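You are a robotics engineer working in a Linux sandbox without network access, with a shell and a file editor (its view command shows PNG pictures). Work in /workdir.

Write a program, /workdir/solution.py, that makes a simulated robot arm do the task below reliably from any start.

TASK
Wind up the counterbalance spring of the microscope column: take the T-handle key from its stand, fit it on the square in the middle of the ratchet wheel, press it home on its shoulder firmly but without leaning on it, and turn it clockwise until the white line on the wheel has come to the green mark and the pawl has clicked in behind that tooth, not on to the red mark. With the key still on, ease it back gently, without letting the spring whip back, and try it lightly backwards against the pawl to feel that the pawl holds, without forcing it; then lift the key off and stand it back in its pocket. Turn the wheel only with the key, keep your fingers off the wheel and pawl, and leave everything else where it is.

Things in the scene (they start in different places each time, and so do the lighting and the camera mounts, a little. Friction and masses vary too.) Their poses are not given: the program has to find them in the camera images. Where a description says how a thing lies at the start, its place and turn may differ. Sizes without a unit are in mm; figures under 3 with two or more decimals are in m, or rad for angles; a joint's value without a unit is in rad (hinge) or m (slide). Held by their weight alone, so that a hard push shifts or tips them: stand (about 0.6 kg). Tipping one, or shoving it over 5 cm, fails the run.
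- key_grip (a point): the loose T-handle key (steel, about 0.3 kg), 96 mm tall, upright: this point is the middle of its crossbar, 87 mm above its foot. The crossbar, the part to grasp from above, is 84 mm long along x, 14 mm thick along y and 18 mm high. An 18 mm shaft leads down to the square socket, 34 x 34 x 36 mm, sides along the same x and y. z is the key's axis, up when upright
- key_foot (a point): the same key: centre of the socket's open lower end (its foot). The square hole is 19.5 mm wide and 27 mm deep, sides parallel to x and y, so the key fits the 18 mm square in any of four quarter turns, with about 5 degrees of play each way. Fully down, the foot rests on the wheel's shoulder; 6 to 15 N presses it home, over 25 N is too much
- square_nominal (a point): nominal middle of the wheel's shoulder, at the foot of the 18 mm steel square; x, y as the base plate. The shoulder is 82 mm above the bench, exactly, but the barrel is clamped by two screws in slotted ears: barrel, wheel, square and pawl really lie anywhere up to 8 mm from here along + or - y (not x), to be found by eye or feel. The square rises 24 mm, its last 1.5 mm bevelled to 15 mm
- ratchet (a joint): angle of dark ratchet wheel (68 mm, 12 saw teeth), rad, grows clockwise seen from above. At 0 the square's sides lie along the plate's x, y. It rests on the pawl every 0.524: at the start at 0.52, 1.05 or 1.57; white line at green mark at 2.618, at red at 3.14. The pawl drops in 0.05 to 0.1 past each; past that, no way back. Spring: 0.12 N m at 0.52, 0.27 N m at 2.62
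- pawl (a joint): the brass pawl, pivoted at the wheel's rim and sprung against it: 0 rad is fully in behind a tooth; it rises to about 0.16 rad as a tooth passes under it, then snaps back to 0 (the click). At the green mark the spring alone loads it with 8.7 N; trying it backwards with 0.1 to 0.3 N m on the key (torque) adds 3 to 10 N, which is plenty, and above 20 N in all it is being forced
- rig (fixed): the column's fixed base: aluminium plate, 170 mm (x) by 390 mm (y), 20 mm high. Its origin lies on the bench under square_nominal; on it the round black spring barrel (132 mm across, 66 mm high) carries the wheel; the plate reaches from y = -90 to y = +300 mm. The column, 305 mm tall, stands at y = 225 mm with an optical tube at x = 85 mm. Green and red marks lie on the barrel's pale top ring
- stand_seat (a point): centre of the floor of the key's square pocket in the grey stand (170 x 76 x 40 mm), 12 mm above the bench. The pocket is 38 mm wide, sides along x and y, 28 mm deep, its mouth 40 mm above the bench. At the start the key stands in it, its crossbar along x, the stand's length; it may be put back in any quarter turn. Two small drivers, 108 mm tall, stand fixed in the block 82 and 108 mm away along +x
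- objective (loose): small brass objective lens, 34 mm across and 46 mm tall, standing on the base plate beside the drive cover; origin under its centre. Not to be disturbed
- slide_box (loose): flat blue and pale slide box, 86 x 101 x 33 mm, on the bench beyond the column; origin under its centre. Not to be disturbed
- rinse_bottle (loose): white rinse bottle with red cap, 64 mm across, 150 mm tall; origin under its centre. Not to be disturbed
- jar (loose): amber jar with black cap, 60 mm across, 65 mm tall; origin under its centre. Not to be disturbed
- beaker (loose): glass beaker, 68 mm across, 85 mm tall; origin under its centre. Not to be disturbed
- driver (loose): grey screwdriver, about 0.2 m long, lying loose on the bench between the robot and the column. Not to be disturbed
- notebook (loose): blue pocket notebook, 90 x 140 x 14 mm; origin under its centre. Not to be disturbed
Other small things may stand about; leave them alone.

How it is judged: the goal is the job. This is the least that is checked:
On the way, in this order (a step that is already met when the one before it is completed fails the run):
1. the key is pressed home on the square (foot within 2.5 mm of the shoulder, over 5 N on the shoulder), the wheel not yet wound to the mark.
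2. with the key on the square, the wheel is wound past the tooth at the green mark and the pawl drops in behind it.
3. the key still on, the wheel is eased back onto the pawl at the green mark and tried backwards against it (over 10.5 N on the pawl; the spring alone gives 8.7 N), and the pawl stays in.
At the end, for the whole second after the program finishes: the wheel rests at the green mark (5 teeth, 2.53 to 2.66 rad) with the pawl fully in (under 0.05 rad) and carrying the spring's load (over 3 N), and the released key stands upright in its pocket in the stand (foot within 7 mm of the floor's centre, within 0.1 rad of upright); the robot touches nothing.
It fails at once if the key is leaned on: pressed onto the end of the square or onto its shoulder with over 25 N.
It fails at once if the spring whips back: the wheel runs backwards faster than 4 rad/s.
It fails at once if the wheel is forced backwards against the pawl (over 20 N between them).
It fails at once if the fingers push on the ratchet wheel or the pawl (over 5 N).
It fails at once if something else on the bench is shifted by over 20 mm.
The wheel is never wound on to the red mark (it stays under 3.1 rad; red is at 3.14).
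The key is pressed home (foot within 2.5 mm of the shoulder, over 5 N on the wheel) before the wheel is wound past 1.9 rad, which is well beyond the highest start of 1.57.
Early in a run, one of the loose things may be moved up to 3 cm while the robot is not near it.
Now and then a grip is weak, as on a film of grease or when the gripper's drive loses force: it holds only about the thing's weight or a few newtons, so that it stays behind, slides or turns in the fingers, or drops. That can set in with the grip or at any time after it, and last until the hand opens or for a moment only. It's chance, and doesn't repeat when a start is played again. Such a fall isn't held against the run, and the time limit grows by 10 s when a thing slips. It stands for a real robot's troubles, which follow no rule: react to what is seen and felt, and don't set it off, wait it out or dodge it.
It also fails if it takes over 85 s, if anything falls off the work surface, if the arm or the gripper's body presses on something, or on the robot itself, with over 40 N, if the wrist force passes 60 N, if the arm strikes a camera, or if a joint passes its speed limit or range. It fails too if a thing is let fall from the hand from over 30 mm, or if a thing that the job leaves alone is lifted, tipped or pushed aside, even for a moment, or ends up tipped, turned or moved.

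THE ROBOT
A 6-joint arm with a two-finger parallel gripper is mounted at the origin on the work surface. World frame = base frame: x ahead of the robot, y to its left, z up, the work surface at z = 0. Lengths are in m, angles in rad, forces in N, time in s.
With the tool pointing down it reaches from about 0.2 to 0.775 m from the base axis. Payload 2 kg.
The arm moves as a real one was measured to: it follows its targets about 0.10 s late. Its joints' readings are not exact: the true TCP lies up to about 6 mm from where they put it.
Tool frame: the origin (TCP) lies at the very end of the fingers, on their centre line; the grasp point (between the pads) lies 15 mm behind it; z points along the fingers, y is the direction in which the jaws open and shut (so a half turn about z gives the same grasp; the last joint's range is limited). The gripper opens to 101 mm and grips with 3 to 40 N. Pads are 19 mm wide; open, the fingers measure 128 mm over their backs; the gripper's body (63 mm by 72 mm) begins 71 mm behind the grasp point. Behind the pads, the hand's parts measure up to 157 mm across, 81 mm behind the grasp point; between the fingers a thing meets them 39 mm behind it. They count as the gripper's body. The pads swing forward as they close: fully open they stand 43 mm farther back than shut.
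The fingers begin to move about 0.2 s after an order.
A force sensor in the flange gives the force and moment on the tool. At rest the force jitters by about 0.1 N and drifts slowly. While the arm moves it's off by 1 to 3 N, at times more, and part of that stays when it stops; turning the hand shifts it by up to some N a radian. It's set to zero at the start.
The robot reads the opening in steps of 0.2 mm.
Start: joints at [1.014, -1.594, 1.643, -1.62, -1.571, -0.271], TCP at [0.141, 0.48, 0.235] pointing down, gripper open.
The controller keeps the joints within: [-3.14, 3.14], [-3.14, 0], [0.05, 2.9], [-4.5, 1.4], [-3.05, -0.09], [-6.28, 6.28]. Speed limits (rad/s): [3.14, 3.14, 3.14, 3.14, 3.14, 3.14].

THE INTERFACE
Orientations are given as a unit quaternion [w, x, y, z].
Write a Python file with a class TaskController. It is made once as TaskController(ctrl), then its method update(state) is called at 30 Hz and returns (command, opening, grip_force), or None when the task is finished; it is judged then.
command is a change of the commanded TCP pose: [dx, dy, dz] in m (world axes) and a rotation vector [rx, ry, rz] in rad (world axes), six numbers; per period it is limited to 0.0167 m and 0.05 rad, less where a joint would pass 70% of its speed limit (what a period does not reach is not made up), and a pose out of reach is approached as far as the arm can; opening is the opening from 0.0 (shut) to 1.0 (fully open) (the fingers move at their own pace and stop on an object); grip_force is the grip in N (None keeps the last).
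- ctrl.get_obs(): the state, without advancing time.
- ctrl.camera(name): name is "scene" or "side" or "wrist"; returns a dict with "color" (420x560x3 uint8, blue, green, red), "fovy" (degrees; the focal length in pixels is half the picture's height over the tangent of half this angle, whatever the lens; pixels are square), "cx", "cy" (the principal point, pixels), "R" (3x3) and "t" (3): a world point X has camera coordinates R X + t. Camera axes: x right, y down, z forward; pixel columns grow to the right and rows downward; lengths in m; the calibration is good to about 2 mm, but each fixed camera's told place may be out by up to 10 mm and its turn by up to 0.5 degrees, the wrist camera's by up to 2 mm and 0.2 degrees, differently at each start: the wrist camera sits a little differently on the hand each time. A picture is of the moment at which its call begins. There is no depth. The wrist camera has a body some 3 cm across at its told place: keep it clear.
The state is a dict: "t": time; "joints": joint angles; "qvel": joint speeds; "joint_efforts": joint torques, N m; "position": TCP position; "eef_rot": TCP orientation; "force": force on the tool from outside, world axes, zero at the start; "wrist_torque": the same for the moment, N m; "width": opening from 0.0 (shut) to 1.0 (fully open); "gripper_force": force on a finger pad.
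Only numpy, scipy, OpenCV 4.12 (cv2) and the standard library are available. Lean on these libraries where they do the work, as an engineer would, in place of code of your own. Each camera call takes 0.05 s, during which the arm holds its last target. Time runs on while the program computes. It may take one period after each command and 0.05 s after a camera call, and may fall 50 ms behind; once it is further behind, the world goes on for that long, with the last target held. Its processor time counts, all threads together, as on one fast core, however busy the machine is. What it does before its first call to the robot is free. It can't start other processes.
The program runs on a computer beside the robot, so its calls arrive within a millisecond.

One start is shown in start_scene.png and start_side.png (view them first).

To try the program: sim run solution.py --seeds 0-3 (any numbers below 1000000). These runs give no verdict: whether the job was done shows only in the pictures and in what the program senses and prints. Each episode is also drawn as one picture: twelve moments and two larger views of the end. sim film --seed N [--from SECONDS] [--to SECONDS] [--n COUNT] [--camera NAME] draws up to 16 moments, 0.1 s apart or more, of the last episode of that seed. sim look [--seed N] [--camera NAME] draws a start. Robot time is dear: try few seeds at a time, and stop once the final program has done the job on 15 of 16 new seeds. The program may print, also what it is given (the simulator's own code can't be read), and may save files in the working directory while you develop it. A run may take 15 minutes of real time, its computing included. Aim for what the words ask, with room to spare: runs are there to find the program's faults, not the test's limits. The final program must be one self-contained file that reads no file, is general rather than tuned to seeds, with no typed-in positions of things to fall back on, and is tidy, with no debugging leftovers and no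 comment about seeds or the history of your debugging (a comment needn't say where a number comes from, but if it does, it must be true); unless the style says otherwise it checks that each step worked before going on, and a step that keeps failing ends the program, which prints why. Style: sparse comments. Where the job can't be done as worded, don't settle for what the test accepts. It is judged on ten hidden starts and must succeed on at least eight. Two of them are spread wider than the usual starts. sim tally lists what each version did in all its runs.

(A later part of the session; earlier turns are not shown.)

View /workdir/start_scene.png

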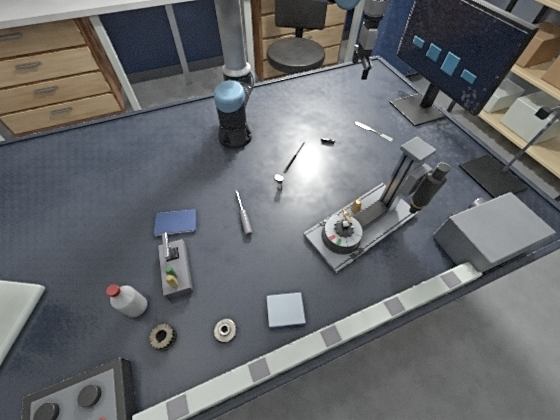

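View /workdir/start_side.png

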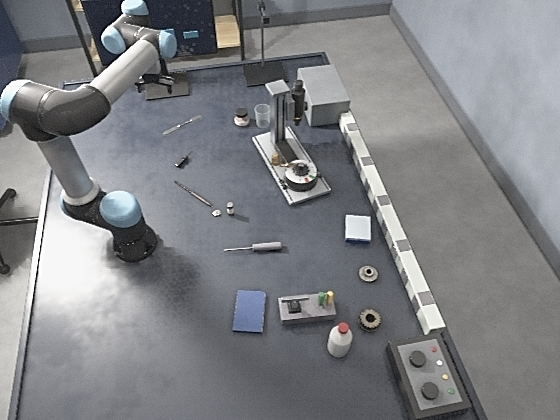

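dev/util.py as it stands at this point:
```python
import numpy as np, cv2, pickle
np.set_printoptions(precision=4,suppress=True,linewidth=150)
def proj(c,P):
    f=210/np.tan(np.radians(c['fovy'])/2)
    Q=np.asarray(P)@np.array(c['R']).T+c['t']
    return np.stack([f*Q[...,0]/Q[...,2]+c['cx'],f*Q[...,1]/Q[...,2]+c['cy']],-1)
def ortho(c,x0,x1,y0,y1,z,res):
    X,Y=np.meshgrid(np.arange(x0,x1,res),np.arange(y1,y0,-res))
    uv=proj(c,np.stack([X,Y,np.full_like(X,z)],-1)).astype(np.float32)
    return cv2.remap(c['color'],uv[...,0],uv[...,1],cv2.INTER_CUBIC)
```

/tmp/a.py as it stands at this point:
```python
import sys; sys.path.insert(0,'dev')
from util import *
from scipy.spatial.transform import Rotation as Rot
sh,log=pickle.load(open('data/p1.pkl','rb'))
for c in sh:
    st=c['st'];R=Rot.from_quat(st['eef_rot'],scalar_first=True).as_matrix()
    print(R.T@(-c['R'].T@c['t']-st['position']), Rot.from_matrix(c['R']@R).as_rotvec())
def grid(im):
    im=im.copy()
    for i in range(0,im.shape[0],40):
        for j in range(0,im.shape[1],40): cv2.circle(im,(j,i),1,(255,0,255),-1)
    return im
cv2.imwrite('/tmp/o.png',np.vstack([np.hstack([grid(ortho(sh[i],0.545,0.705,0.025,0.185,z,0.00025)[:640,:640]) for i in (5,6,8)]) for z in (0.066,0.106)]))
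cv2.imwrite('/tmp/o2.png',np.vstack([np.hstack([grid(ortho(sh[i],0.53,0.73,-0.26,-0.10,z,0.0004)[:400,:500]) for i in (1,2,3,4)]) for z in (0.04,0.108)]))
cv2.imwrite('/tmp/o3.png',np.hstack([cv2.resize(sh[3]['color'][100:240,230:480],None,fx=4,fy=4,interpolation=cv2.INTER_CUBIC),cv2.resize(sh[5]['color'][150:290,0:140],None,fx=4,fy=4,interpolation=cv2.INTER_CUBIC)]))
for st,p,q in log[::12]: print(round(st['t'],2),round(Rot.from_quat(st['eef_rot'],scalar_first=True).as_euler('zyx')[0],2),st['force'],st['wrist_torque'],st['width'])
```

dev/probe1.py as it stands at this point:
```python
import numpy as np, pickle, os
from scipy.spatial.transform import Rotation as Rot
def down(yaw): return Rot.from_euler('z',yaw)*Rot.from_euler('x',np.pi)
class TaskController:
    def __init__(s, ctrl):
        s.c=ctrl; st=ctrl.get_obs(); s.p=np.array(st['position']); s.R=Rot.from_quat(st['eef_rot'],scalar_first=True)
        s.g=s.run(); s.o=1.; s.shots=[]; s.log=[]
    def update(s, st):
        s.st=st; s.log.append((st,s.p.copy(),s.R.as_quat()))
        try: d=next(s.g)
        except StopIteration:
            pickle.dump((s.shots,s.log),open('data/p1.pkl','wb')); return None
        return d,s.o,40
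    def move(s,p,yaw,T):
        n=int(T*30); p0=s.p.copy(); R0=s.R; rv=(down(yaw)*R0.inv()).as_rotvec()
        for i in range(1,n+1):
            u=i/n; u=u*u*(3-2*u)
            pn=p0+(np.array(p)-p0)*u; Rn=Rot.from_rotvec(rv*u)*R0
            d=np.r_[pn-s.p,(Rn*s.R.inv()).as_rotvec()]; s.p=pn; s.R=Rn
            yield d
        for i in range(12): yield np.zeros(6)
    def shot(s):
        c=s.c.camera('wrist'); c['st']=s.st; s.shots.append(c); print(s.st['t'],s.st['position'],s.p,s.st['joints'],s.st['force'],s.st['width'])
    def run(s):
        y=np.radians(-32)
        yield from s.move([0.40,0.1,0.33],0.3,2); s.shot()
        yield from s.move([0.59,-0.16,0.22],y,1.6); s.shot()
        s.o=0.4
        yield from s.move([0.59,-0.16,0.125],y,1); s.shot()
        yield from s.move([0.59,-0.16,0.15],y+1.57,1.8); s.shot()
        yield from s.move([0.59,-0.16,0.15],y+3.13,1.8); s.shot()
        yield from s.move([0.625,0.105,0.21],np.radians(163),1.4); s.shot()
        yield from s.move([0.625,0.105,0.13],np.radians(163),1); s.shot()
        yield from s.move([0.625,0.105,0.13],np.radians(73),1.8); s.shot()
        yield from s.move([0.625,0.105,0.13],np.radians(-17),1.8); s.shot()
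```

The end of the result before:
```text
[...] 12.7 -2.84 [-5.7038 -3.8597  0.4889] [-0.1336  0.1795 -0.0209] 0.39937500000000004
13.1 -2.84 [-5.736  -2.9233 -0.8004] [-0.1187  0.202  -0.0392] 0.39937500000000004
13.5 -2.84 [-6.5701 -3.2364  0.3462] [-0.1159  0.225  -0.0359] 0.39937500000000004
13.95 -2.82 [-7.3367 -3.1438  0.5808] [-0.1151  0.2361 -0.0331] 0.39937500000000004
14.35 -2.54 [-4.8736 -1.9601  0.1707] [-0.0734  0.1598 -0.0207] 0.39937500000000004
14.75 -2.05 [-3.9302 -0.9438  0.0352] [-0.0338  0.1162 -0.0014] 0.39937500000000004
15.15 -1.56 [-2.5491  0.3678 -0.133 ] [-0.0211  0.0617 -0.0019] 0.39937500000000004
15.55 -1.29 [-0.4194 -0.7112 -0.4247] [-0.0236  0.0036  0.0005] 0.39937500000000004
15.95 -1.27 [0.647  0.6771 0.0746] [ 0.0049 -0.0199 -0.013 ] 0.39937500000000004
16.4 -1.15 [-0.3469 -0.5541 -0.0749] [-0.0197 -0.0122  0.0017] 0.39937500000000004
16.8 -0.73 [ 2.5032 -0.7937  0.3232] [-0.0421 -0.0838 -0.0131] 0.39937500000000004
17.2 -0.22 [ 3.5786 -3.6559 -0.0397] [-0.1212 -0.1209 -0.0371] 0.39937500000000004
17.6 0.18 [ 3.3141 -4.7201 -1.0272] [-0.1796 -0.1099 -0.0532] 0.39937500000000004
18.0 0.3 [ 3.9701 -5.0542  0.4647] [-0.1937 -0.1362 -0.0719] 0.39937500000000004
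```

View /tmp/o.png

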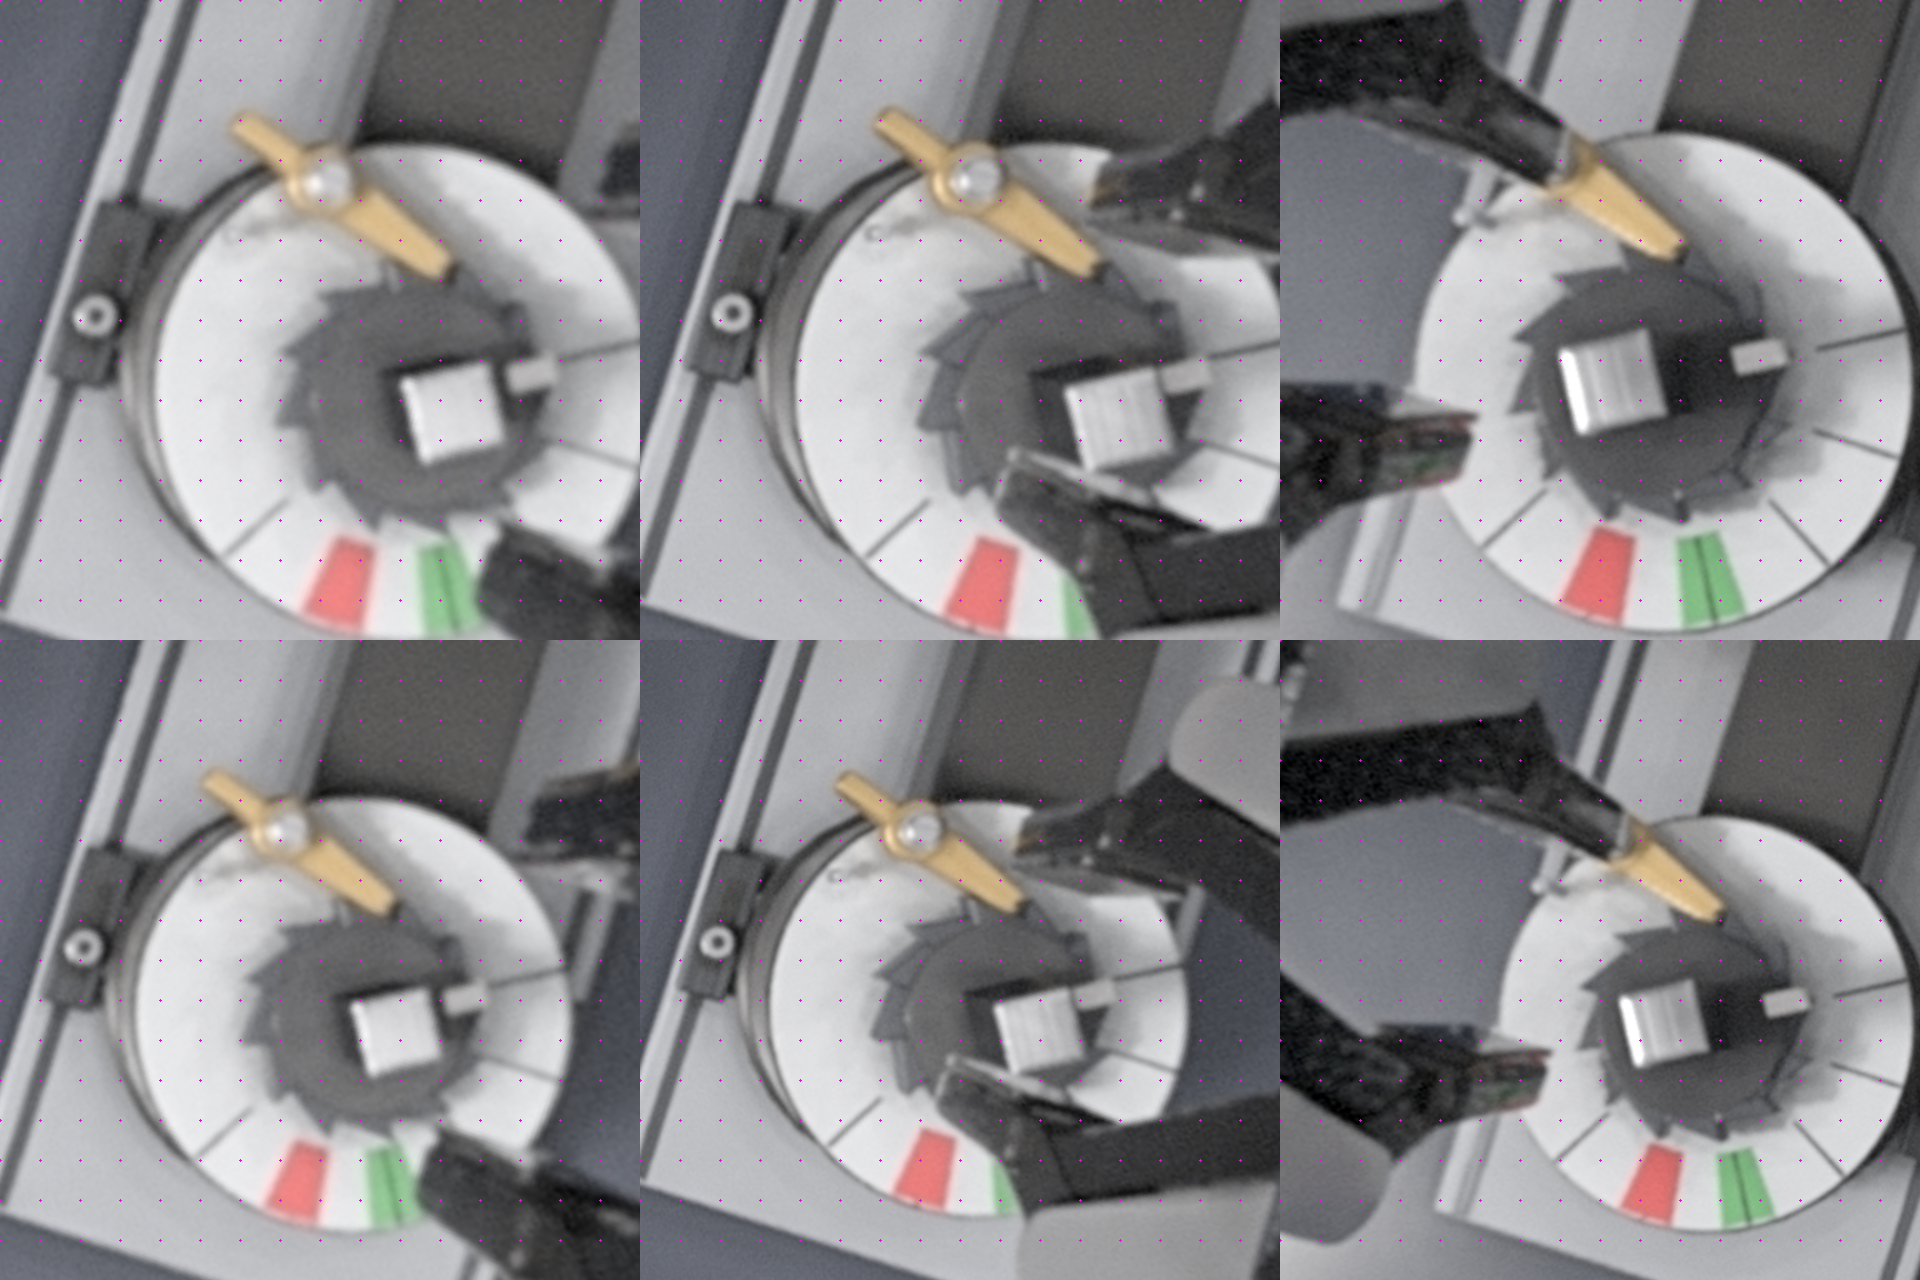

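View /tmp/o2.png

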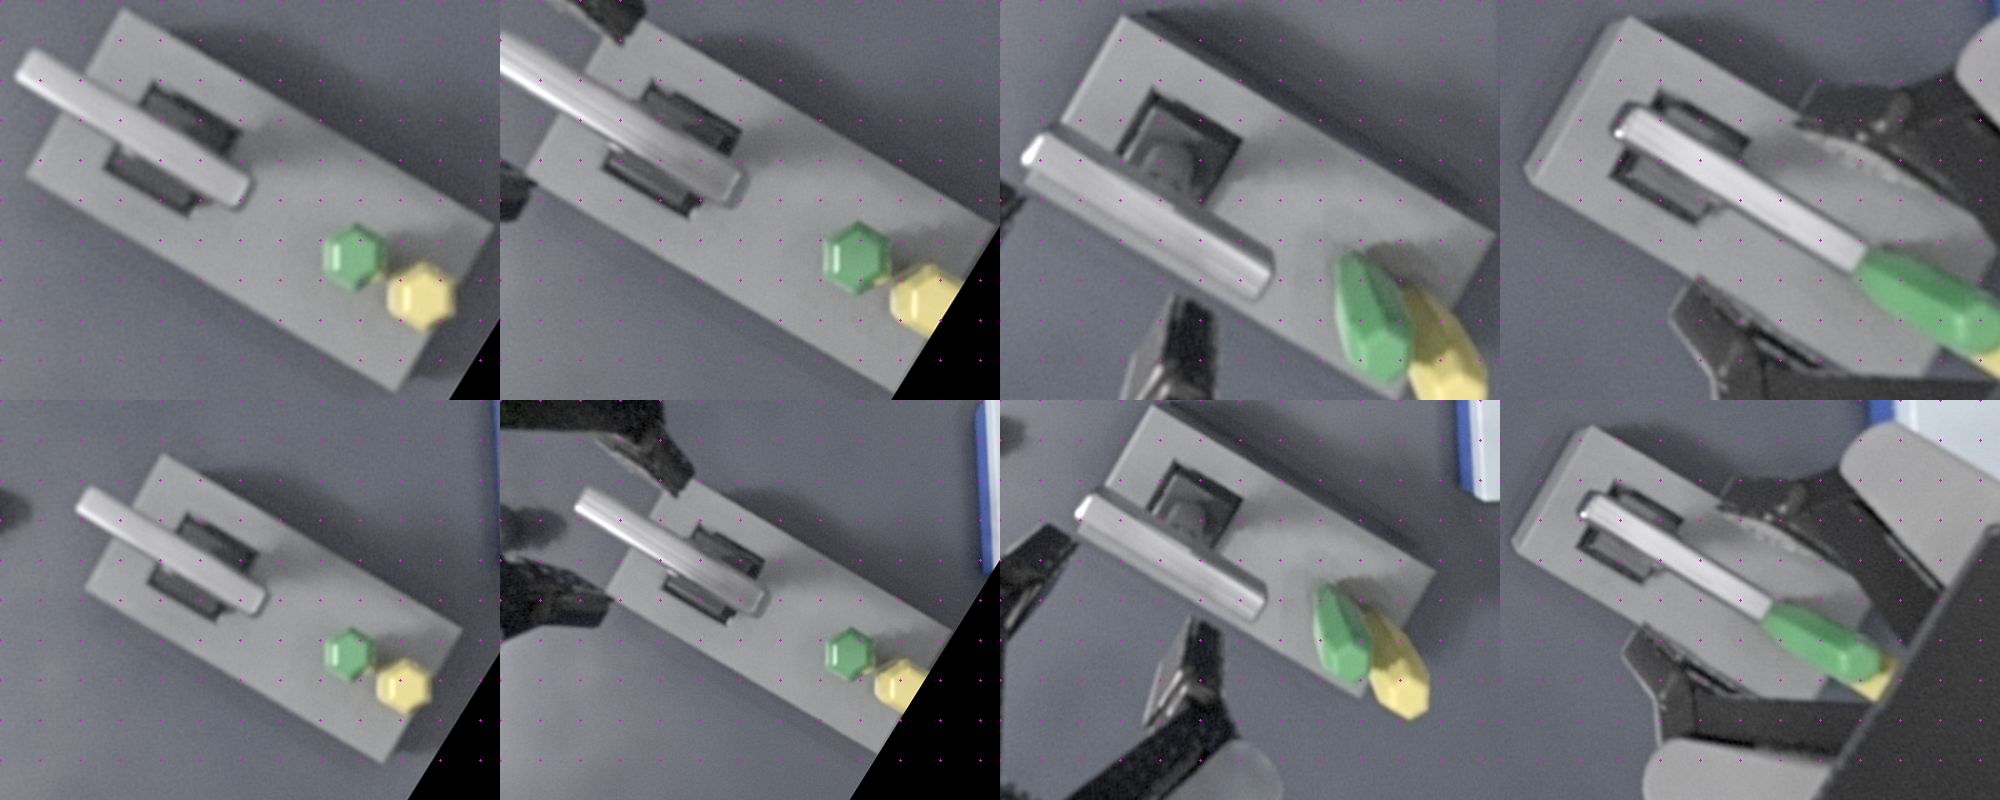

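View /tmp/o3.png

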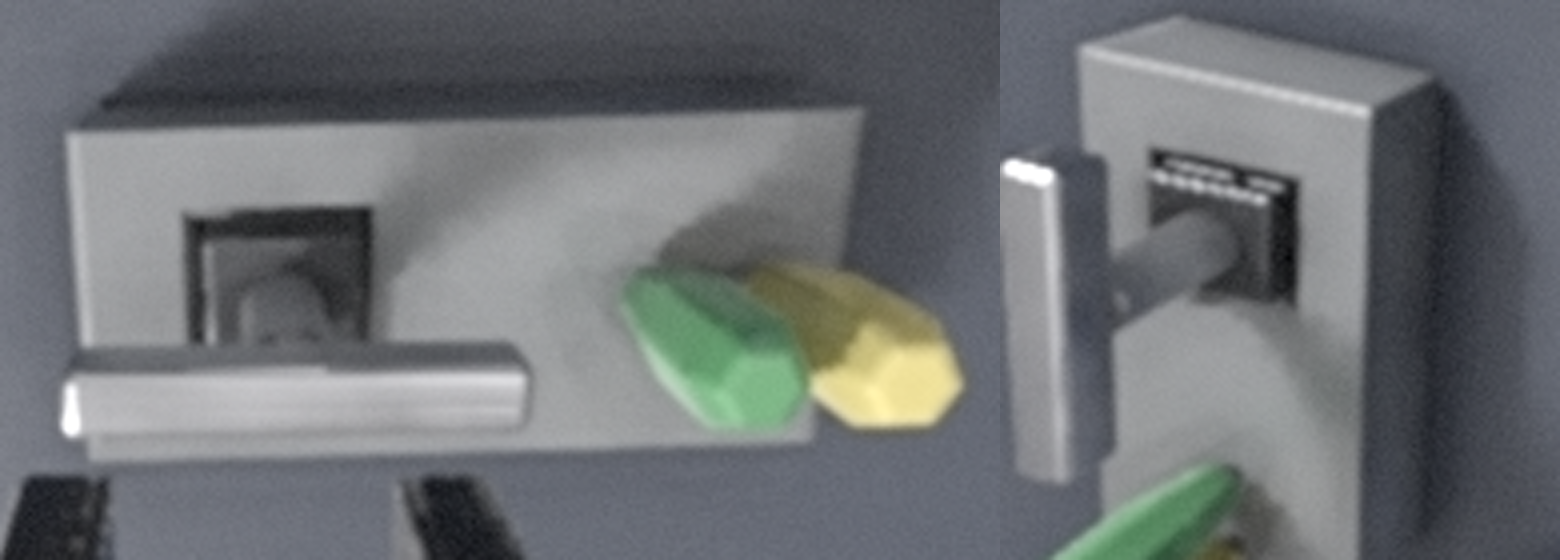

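```bash
cd /workdir; cat > /tmp/a.py <<'E'
import sys; sys.path.insert(0,'dev')
from util import *
from scipy.optimize import least_squares
from scipy.ndimage import gaussian_filter1d
sh,log=pickle.load(open('data/p1.pkl','rb'))
def edges(c,P,N,z,reach,sign):
    s=np.arange(-reach,reach+1e-9,0.0002)
    Q=P[:,None]+N[:,None]*s[:,None]
    uv=proj(c,np.dstack([Q,np.full(Q.shape[:2],z)])).astype(np.float32)
    g=cv2.remap(c['color'].astype(np.float32).mean(2),uv[...,0],uv[...,1],cv2.INTER_CUBIC)
    d=gaussian_filter1d(g,2.5,axis=1,order=1)*sign
    k=d.argmax(1); return P+N*s[k][:,None],d.max(1)
for i,c0 in ((1,(.646,.087)),(5,(.646,.086)),(6,(.646,.086)),(7,(.643,.083)),(8,(.641,.089))):
    p=np.r_[c0,0.062]
    a=np.linspace(0,2*np.pi,180,endpoint=False);N=np.c_[np.cos(a),np.sin(a)]
    for reach in (.008,.004,.002):
        E,w=edges(sh[i],p[:2]+p[2]*N,N,0.066,reach,-1)
        ok=w>3
        r=least_squares(lambda p:np.linalg.norm(E[ok]-p[:2],axis=1)-p[2],p,loss='cauchy',f_scale=.0003);p=r.x
    print(i,p*1000,ok.sum(),np.median(abs(r.fun))*1000, -sh[i]['R'].T@sh[i]['t'])
    print(np.round(r.fun[::6]*1000,1))
for i in (1,2,3,4):
  for nm,z,box,sg in (('stand',.04,(-.044,.126,-.038,.038),-1),('pocket',.04,(-.019,.019,-.019,.019),1),('bar',.108,(-.042,.042,-.007,.007),-1)):
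    y=np.radians(-31);R=np.array([[np.cos(y),-np.sin(y)],[np.sin(y),np.cos(y)]]);c0=np.array([.5985,-.160])
    out=[]
    for side in range(4):
        u=np.linspace(.15,.85,20)
        if side<2: P=np.c_[np.full(20,box[side]),box[2]+u*(box[3]-box[2])];N=np.tile([side*2-1,0],(20,1))
        else: P=np.c_[box[0]+u*(box[1]-box[0]),np.full(20,box[side])];N=np.tile([0,side*2-5],(20,1))
        E,w=edges(sh[i],P@R.T+c0,N@R.T,z,.006,sg)
        out.append((round(1000*np.median(((E-c0)@R)[:,side//2]),1),round(float(np.median(w)),1)))
    print(i,nm,[(float(a),b) for a,b in out])
E
python3 /tmp/a.py
```

```text
1 [646.1347  93.7987  62.1806] 159 0.22265943028360047 [ 0.6621 -0.1976  0.394 ]
[-0.8 -0.8 -0.4  0.   0.4  0.2  0.4 -0.2 -0.4  0.6 -0.2  0.   0.  -0.4 -0.6  0.   0.   0.2  0.4 -0.   0.6 -0.  -0.2 -0.2 -0.  -0.6 -0.4]
5 [645.8802  87.017   61.9648] 142 0.2077735332259266 [0.5457 0.1227 0.384 ]
[ 0.2 -0.6 -0.6 -0.8 -0.4  0.   0.2  0.   0.  -0.2 -0.2 -0.   0.2  0.   0.  -0.2  0.   0.6 -0.2 -0.4 -0.2  0.6  0.4  0.2]
6 [646.5514  87.0487  62.4101] 129 0.20442697116219988 [0.5457 0.1227 0.304 ]
[ 0.2  0.2  0.2 -1.2 -0.4 -0.4  1.2  0.   0.   0.2  0.2  0.2  0.2 -0.   0.2 -0.2 -0.2 -0.2 -0.2  0.4 -0.   0.4]
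7 [642.3139  85.6047  62.1203] 135 0.17872105293496865 [0.6427 0.1843 0.304 ]
[ 0.2 -0.2 -0.4  0.  -0.  -0.  -0.   0.2 -0.2 -0.  -0.2  0.2  0.4  0.4  0.  -0.4  0.2 -0.4  0.1  0.5  0.1  0.3  0.2]
8 [640.9124  89.6249  62.0756] 147 0.1707080778989914 [0.7043 0.0873 0.304 ]
[-0.   0.2  0.   0.   0.   0.   0.   0.  -1.   0.1  0.3  0.3  0.1 -0.4 -0.2 -0.2  0.2 -0.2  0.2 -0.  -0.   0.2  0.2 -0.  -0. ]
1 stand [(-46.0, 3.6), (126.7, 4.8), (-38.1, 4.6), (39.8, 5.2)]
1 pocket [(-20.5, 0.6), (21.0, 0.6), (-20.5, 6.0), (21.2, 6.7)]
1 bar [(-41.6, 6.7), (41.2, 7.9), (-6.4, 6.6), (5.5, 6.0)]
2 stand [(-46.0, 4.1), (127.4, 21.2), (-38.4, 5.6), (39.9, 6.9)]
2 pocket [(-16.8, 1.1), (21.1, 0.7), (-20.7, 8.3), (21.4, 8.4)]
2 bar [(-42.0, 6.5), (40.6, 4.7), (-6.0, 11.5), (5.0, 5.1)]
3 stand [(-44.7, 6.8), (128.2, 2.2), (-41.1, 4.2), (37.0, 6.2)]
3 pocket [(-19.6, 7.0), (22.6, 4.7), (-18.6, 5.3), (18.6, 8.5)]
3 bar [(-40.2, 13.2), (42.0, 4.9), (-10.0, 3.1), (3.1, 7.9)]
4 stand [(-47.6, 4.2), (130.6, 0.9), (-39.8, 5.1), (38.6, 6.9)]
4 pocket [(-17.1, 2.4), (19.8, 0.4), (-22.1, 7.1), (20.0, 8.1)]
4 bar [(-38.0, 9.0), (45.0, 5.4), (-6.0, 9.4), (4.0, 9.3)]
```

```bash
cd /workdir; python3 - <<'E'
s=open('dev/probe1.py').read()
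s=s[:s.index('    def run(s):')].replace('p1.pkl','p2.pkl')+'''    def wait(s,T):
        for i in range(int(T*30)): yield np.zeros(6)
    def touch(s,v,lim,zmin):
        yield from s.wait(.3); f0=s.st['force'][2]
        while s.st['force'][2]-f0<lim and s.p[2]>zmin:
            s.p[2]-=v/30; yield np.array([0,0,-v/30,0,0,0])
        yield from s.wait(.4); print('touch',s.st['t'],s.st['position'],s.st['force'][2]-f0)
    def run(s):
        y=np.radians(-31)
        yield from s.move([0.50,0.09,0.22],0,2.2); s.shot()
        for p in ([.56,-.01,.2],[.56,.09,.2],[.56,.19,.2],[.63,.09,.2],[.60,.09,.12]):
            yield from s.move(p,0,.8); s.shot()
        s.o=0
        yield from s.move([0.5995,-0.160,0.16],y,1.4); s.shot()
        yield from s.move([0.5995,-0.160,0.118],y,.7); s.shot()
        yield from s.touch(.006,3,.098); z=s.p[2]
        s.o=.35
        yield from s.move([0.5995,-0.160,0.12],y,.7); s.shot()
        yield from s.move([0.5995,-0.160,z-.016],y,.8); s.shot()
        s.o=0
        yield from s.wait(1); s.shot()
        yield from s.move([0.5995,-0.160,z-.016+.105],y,1); s.shot()
        yield from s.move([0.6436,0.0883,z-.016+.105],np.radians(12.5),1.5); s.shot()
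        yield from s.touch(.008,4,z-.016+.06); s.shot()
'''
open('dev/probe2.py','w').write(s)
E
sim run dev/probe2.py --seeds 0; cat > /tmp/a.py <<'E'
import sys; sys.path.insert(0,'dev')
from util import *
sh,log=pickle.load(open('data/p2.pkl','rb'))
im=[c['color'] for c in sh]
cv2.imwrite('/tmp/o.png',np.vstack([np.hstack(im[i:i+3]) for i in (0,3,9,11)]))
for st,p,q in log:
    if st['t']>10.5: print(round(st['t'],2),round(p[2]*1000,2),round(st['position'][2]*1000,2),st['force'].round(1),st['wrist_torque'].round(2),round(st['width']*101,1),round(st['gripper_force'],1))
E
python3 /tmp/a.py > /tmp/log; awk 'NR%3==0' /tmp/log
```

View /tmp/o.png

```text
seed 0: ran (24.17 s)
  peaks (forces smoothed over 0.04 s; joint_speed as a share of its limit): {'wrist_N': 6.71, 'joint_speed': 0.27}
  printed:
    2.6 [0.49999968 0.08999998 0.22000167] [0.5  0.09 0.22] [-0.088824 -1.57182   1.659948 -1.658928 -1.5708   -0.088812] [ 3.14889827 -3.63095512 -0.40660744] 0.999375
    3.85 [ 0.55999989 -0.01000456  0.19999614] [ 0.56 -0.01  0.2 ] [-0.259452 -1.440672  1.57092  -1.701036 -1.5708   -0.259416] [ 3.12718561 -3.74031896 -0.6790996 ] 0.999375
    5.1 [0.55999977 0.09001238 0.20000413] [0.56 0.09 0.2 ] [-0.07914  -1.423632  1.551288 -1.698456 -1.570788 -0.07914 ] [ 3.51973601 -4.61803581 -0.62880462] 0.999375
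    6.35 [0.5599998  0.19000905 0.20000279] [0.56 0.19 0.2 ] [ 0.098532 -1.365516  1.482048 -1.687332 -1.5708    0.09852 ] [ 3.80488595 -3.84674707 -0.50983965] 0.999375
    7.6 [0.6299965  0.09000115 0.20000501] [0.63 0.09 0.2 ] [-0.070248 -1.256052  1.341924 -1.656672 -1.5708   -0.070236] [ 3.64025674 -4.29523118 -0.38747342] 0.999375
    8.85 [0.60000255 0.09000376 0.12000565] [0.6  0.09 0.12] [-0.0738   -1.289796  1.5951   -1.876104 -1.5708   -0.073788] [ 3.9273707  -3.99496753 -0.09315982] 0.999375
    10.7 [ 0.59950097 -0.16000363  0.16000497] [ 0.5995 -0.16    0.16  ] [-0.478488 -1.281036  1.478184 -1.76796  -1.5708    0.06258 ] [ 3.46506278 -5.62199276 -0.47026445] -0.0
    11.85 [ 0.59950127 -0.15999559  0.11800883] [ 0.5995 -0.16    0.118 ] [-0.478476 -1.256712  1.55634  -1.87044  -1.5708    0.06258 ] [ 3.18972293 -6.41778455  0.36865808] -0.0
    touch 13.7 [ 0.59976607 -0.16012926  0.11203094] 6.4318505382119096
    14.8 [ 0.59950358 -0.15999679  0.12000794] [ 0.5995 -0.16    0.12  ] [-0.478476 -1.258092  1.552872 -1.865604 -1.5708    0.062592] [ 3.02072179 -7.2014493  -0.76901291] 0.35062499999999996
    16.05 [ 0.59949773 -0.15999827  0.09540271] [ 0.5995 -0.16    0.0954] [-0.478476 -1.239624  1.593948 -1.925124 -1.570812  0.062592] [ 3.37037378 -6.0442844  -0.11177593] 0.35062499999999996
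    17.1 [ 0.59952024 -0.16024514  0.09570461] [ 0.5995 -0.16    0.0954] [-0.478596 -1.239972  1.593756 -1.925136 -1.57122   0.062592] [ 2.45080405 -6.6461576   3.35414594] 0.12187500000000001
    18.55 [ 0.59937091 -0.15992798  0.2001086 ] [ 0.5995 -0.16    0.2004] [-0.478476 -1.294836  1.392552 -1.667808 -1.5708    0.06258 ] [ 3.30342208 -7.10532611 -3.51122759] 0.12187500000000001
    20.5 [0.64344712 0.0883167  0.20007798] [0.6436 0.0883 0.2004] [-0.0714   -1.223064  1.296888 -1.643868 -1.570812 -0.28956 ] [ 3.7425165  -3.79892673 -3.35534766] 0.12187500000000001
    touch 22.8167 [0.64363393 0.08831499 0.18828998] 7.531890111823488
    22.8167 [0.64363393 0.08831499 0.18828998] [0.6436     0.0883     0.18786667] [-0.071388 -1.221132  1.324776 -1.675044 -1.5708   -0.289572] [ 2.43249151 -2.35252029  4.41462116] 0.12187500000000001
seed 0 drawn, picture: /workdir/pics/film_4_0.png
1 run
10.6 160.0 159.99 [ 3.6 -5.6 -0. ] [-0.22 -0.11 -0.06] -0.0 0.0
10.7 160.0 160.0 [ 3.5 -5.6 -0.5] [-0.21 -0.12 -0.06] -0.0 0.0
10.85 157.67 159.72 [ 3.1 -5.7 -0. ] [-0.21 -0.11 -0.06] -0.0 0.0
10.95 151.67 156.85 [ 3.8 -6.5 -0.1] [-0.23 -0.12 -0.07] -0.0 0.0
11.05 143.47 150.82 [ 3.8 -6.5  0.5] [-0.24 -0.12 -0.07] -0.0 0.0
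11.15 134.53 142.64 [ 2.8 -6.5 -0.5] [-0.25 -0.11 -0.06] -0.0 0.0
11.25 126.33 133.86 [ 3.  -6.5  0.2] [-0.24 -0.1  -0.07] -0.0 0.0
11.35 120.33 125.94 [ 2.6 -6.2 -0.1] [-0.23 -0.1  -0.05] -0.0 0.0
11.45 118.0 120.34 [ 3.2 -6.7 -0.8] [-0.25 -0.11 -0.06] -0.0 0.0
11.55 118.0 118.23 [ 3.6 -6.   0.1] [-0.22 -0.11 -0.07] -0.0 0.0
11.65 118.0 118.0 [ 3.2 -6.   0.5] [-0.24 -0.12 -0.08] -0.0 0.0
11.75 118.0 118.0 [ 3.4 -6.6  0.3] [-0.23 -0.12 -0.08] -0.0 0.0
11.85 118.0 118.01 [ 3.2 -6.4  0.4] [-0.24 -0.12 -0.07] -0.0 0.0
12.0 118.0 118.0 [ 3.4 -6.2  0.4] [-0.24 -0.13 -0.07] -0.0 0.0
12.1 118.0 118.01 [ 3.3 -6.6  0. ] [-0.24 -0.12 -0.06] -0.0 0.0
12.2 118.0 118.0 [ 3.6 -6.3  0.4] [-0.24 -0.11 -0.07] -0.0 0.0
12.3 117.4 117.87 [ 3. -6.  0.] [-0.23 -0.12 -0.07] -0.0 0.0
12.4 116.8 117.35 [ 2.7 -6.2  0.5] [-0.23 -0.11 -0.07] -0.0 0.0
12.5 116.2 116.76 [ 3.9 -6.3  0.5] [-0.23 -0.13 -0.08] -0.0 0.0
12.6 115.6 116.15 [ 4.1 -6.2  0.4] [-0.22 -0.14 -0.07] -0.0 0.0
12.7 115.0 115.55 [ 3.6 -6.3  0.1] [-0.23 -0.12 -0.06] -0.0 0.0
12.8 114.4 114.96 [ 3.7 -5.8  0.3] [-0.23 -0.13 -0.07] -0.0 0.0
12.9 113.8 114.36 [ 3.6 -6.3  0.4] [-0.24 -0.12 -0.07] -0.0 0.0
13.0 113.2 113.75 [ 3.8 -6.8  0.3] [-0.24 -0.13 -0.07] -0.0 0.0
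13.1 112.6 113.15 [ 3.7 -6.4 -0. ] [-0.25 -0.13 -0.06] -0.0 0.0
13.2 112.0 112.55 [ 3.5 -6.6  0.7] [-0.24 -0.12 -0.06] -0.0 0.0
13.3 111.4 112.06 [ 2.6 -7.1  3.4] [-0.17  0.07 -0.07] 0.0 1.9
13.4 111.4 112.03 [ 1.5 -6.4  6.9] [-0.09  0.26 -0.06] 0.0 3.3
13.5 111.4 112.02 [ 1.6 -6.3  6.8] [-0.09  0.28 -0.06] 0.0 3.3
13.6 111.4 112.02 [ 1.3 -6.4  7. ] [-0.08  0.27 -0.05] 0.0 3.3
13.7 111.4 112.03 [ 1.7 -6.2  6.8] [-0.08  0.28 -0.06] 0.0 3.3
13.8 111.88 112.05 [ 1.6 -6.5  5.4] [-0.12  0.19 -0.07] 0.0 2.5
13.9 113.1 112.25 [ 2.3 -6.5  0.4] [-0.23 -0.09 -0.06] -0.0 0.0
14.0 114.78 113.3 [ 3.  -6.   0.3] [-0.22 -0.1  -0.06] 11.4 0.0
14.1 116.62 114.95 [ 2.7 -6.3  0.4] [-0.24 -0.1  -0.06] 24.1 0.0
14.2 118.3 116.76 [ 3.2 -6.5 -0.4] [-0.24 -0.1  -0.07] 35.0 0.0
14.3 119.52 118.38 [ 3.1 -6.4 -0.4] [-0.25 -0.09 -0.05] 35.4 0.0
14.4 120.0 119.53 [ 3.5 -7.2 -0.6] [-0.25 -0.12 -0.07] 35.4 0.0
14.5 120.0 119.96 [ 3.2 -6.7 -0.4] [-0.26 -0.12 -0.08] 35.4 0.0
14.6 120.0 120.01 [ 3.3 -6.6 -0.3] [-0.27 -0.11 -0.07] 35.4 0.0
14.7 120.0 120.01 [ 3.3 -7.3 -0.2] [-0.26 -0.11 -0.07] 35.4 0.0
14.8 120.0 120.01 [ 3.  -7.2 -0.8] [-0.26 -0.11 -0.06] 35.4 0.0
14.95 118.94 119.87 [ 3.  -6.9 -0.7] [-0.25 -0.11 -0.06] 35.4 0.0
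15.05 116.16 118.6 [ 3.  -7.2  0.6] [-0.26 -0.12 -0.06] 35.4 0.0
15.15 112.22 115.74 [ 2.1 -6.6 -0.1] [-0.25 -0.08 -0.07] 35.4 0.0
15.25 107.7 111.76 [ 3.4 -6.4  0.3] [-0.25 -0.12 -0.07] 35.4 0.0
15.35 103.18 107.32 [ 3.3 -7.1 -0.3] [-0.25 -0.11 -0.07] 35.4 0.0
15.45 99.24 102.88 [ 3.5 -6.   0.3] [-0.24 -0.1  -0.06] 35.4 0.0
15.55 96.46 99.12 [ 3.1 -7.5 -0.6] [-0.26 -0.1  -0.07] 35.4 0.0
15.65 95.4 96.47 [ 4.3 -6.9 -0.5] [-0.24 -0.14 -0.08] 35.4 0.0
15.75 95.4 95.51 [ 4.1 -6.4 -0.2] [-0.23 -0.14 -0.07] 35.4 0.0
15.85 95.4 95.4 [ 3.6 -6.   0.2] [-0.23 -0.13 -0.07] 35.4 0.0
15.95 95.4 95.4 [ 3.8 -5.9  0.1] [-0.23 -0.13 -0.06] 35.4 0.0
16.05 95.4 95.4 [ 3.4 -6.  -0.1] [-0.22 -0.13 -0.07] 35.4 0.0
16.2 95.4 95.4 [ 3.7 -6.2 -0.1] [-0.22 -0.13 -0.06] 35.4 0.0
16.3 95.4 95.4 [ 3.9 -6.3 -0.2] [-0.22 -0.12 -0.07] 35.4 0.0
16.4 95.4 95.4 [ 3.4 -6.2 -0.2] [-0.23 -0.13 -0.07] 24.1 0.0
16.5 95.4 95.56 [ 2.  -7.2  6.6] [-0.57  0.53 -0.06] 12.5 31.3
16.6 95.4 95.71 [ 2.3 -7.1  3.6] [-0.51  0.42 -0.07] 12.3 36.0
16.7 95.4 95.7 [ 2.3 -7.   3.3] [-0.51  0.41 -0.07] 12.3 36.0
16.8 95.4 95.7 [ 2.4 -6.9  3.6] [-0.51  0.41 -0.06] 12.3 36.0
16.9 95.4 95.7 [ 2.4 -6.7  3.4] [-0.51  0.41 -0.08] 12.3 36.0
17.0 95.4 95.7 [ 2.3 -7.   3.5] [-0.53  0.42 -0.06] 12.3 36.0
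17.1 95.4 95.7 [ 2.5 -6.6  3.4] [-0.51  0.41 -0.07] 12.3 36.0
17.25 98.34 95.88 [ 3.2 -6.2 -3.7] [-0.23 -0.22 -0.08] 12.3 35.1
17.35 106.32 99.08 [ 3.5 -6.9 -4.2] [-0.25 -0.13 -0.06] 12.3 35.2
17.45 118.08 107.27 [ 2.4 -7.2 -4.5] [-0.27 -0.08 -0.06] 12.3 35.2
17.55 132.36 119.15 [ 3.3 -5.9 -4.7] [-0.25 -0.11 -0.07] 12.3 35.2
17.65 147.9 133.46 [ 3.2 -6.5 -4.4] [-0.27 -0.12 -0.07] 12.3 35.1
17.75 163.44 148.92 [ 2.9 -6.3 -3.6] [-0.23 -0.11 -0.07] 12.3 35.1
17.85 177.72 164.29 [ 3.6 -5.8 -4.1] [-0.26 -0.12 -0.06] 12.3 35.1
17.95 189.48 178.27 [ 3.1 -5.6 -2.2] [-0.25 -0.12 -0.07] 12.3 35.1
18.05 197.46 189.64 [ 3.1 -6.4 -2.6] [-0.23 -0.12 -0.06] 12.3 35.1
18.15 200.4 197.12 [ 3.2 -6.7 -3. ] [-0.25 -0.12 -0.07] 12.3 35.1
18.25 200.4 199.82 [ 2.4 -7.1 -3.2] [-0.26 -0.1  -0.07] 12.3 35.1
18.35 200.4 200.1 [ 3.1 -7.2 -3.8] [-0.28 -0.11 -0.07] 12.3 35.1
18.45 200.4 200.1 [ 2.9 -7.4 -3.6] [-0.28 -0.1  -0.07] 12.3 35.1
18.55 200.4 200.11 [ 3.3 -7.1 -3.5] [-0.28 -0.11 -0.08] 12.3 35.1
18.7 200.4 200.1 [ 3.3 -8.  -3.7] [-0.4  -0.09 -0.08] 12.3 35.1
18.8 200.4 200.07 [ 2.8 -7.2 -3.1] [-0.41 -0.08 -0.06] 12.3 35.1
18.9 200.4 200.06 [ 3.6 -7.2 -3.5] [-0.39 -0.1  -0.07] 12.3 35.1
19.0 200.4 200.07 [ 2.7 -8.4 -3. ] [-0.37 -0.11 -0.07] 12.3 35.1
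19.1 200.4 200.08 [ 3.  -6.4 -2.7] [-0.3  -0.1  -0.06] 12.3 35.2
19.2 200.4 200.1 [ 3.3 -6.5 -1.9] [-0.27 -0.13 -0.06] 12.3 35.2
19.3 200.4 200.11 [ 2.1 -6.1 -2.9] [-0.26 -0.11 -0.05] 12.3 35.2
19.4 200.4 200.12 [ 3.3 -6.2 -4.3] [-0.23 -0.12 -0.05] 12.3 35.2
19.5 200.4 200.12 [ 3.7 -4.7 -3.1] [-0.18 -0.14 -0.05] 12.3 35.2
19.6 200.4 200.12 [ 4.2 -4.2 -3.8] [-0.14 -0.14 -0.04] 12.3 35.2
19.7 200.4 200.06 [ 3.7 -4.4 -4. ] [-0.11 -0.13 -0.05] 12.3 35.2
19.8 200.4 200.11 [ 3.6 -2.9 -3.1] [-0.07 -0.17 -0.05] 12.3 35.2
19.9 200.4 200.18 [ 2.8 -3.7 -2.6] [-0.04 -0.17 -0.04] 12.3 35.2
20.0 200.4 200.09 [ 3.7 -2.3 -3.5] [ 0.01 -0.15 -0.03] 12.3 35.2
20.1 200.4 200.06 [ 3.5 -3.4 -3. ] [ 0.02 -0.15 -0.03] 12.3 35.2
20.2 200.4 200.05 [ 3.7 -3.4 -2.9] [-0.06 -0.15 -0.03] 12.3 35.2
20.3 200.4 200.07 [ 3.3 -3.7 -3. ] [-0.15 -0.11 -0.04] 12.3 35.2
20.4 200.4 200.08 [ 3.1 -3.9 -3.3] [-0.15 -0.13 -0.04] 12.3 35.2
20.5 200.4 200.08 [ 3.7 -3.8 -3.4] [-0.15 -0.13 -0.03] 12.3 35.2
20.65 200.4 200.08 [ 3.5 -3.6 -3.2] [-0.13 -0.13 -0.03] 12.3 35.2
20.75 200.4 200.08 [ 3.7 -3.9 -3.1] [-0.13 -0.12 -0.03] 12.3 35.2
20.85 200.4 200.09 [ 3.3 -3.9 -3.1] [-0.15 -0.13 -0.03] 12.3 35.2
20.95 199.6 199.91 [ 3.5 -3.4 -3.1] [-0.15 -0.14 -0.03] 12.3 35.2
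21.05 198.8 199.21 [ 3.2 -3.6 -2.9] [-0.14 -0.12 -0.03] 12.3 35.2
21.15 198.0 198.41 [ 3.7 -3.2 -2.8] [-0.13 -0.14 -0.03] 12.3 35.2
21.25 197.2 197.62 [ 3.5 -3.2 -2.5] [-0.12 -0.13 -0.03] 12.3 35.2
21.35 196.4 196.82 [ 3.2 -3.2 -2.3] [-0.11 -0.12 -0.03] 12.3 35.2
21.45 195.6 196.01 [ 3.6 -2.6 -2.7] [-0.1  -0.12 -0.03] 12.3 35.2
21.55 194.8 195.21 [ 3.  -2.3 -3. ] [-0.11 -0.14 -0.04] 12.3 35.2
21.65 194.0 194.41 [ 3.6 -2.4 -3. ] [-0.12 -0.14 -0.03] 12.3 35.2
21.75 193.2 193.61 [ 3.6 -1.8 -3.1] [-0.09 -0.15 -0.03] 12.3 35.2
21.85 192.4 192.81 [ 4.1 -2.8 -2.3] [-0.09 -0.14 -0.04] 12.3 35.2
21.95 191.6 192.01 [ 3.3 -2.9 -2.6] [-0.11 -0.13 -0.03] 12.3 35.2
22.05 190.8 191.21 [ 3.1 -2.8 -2.2] [-0.11 -0.13 -0.04] 12.3 35.2
22.15 190.0 190.41 [ 3.1 -2.7 -2.9] [-0.12 -0.13 -0.02] 12.3 35.2
22.25 189.2 189.61 [ 2.9 -3.  -2.9] [-0.1  -0.12 -0.05] 12.3 35.2
22.35 188.4 188.84 [ 3.  -2.4 -1.4] [-0.12  0.06 -0.03] 12.3 35.3
22.45 187.87 188.37 [ 2.6 -2.6  3.7] [-0.07  0.37 -0.03] 12.3 36.0
22.55 187.87 188.28 [ 2.1 -2.8  4.5] [-0.07  0.51 -0.02] 12.3 36.2
22.65 187.87 188.29 [ 2.1 -2.9  5. ] [-0.07  0.52 -0.02] 12.3 36.2
22.75 187.87 188.28 [ 2.3 -2.6  4.6] [-0.08  0.51 -0.03] 12.3 36.2
```

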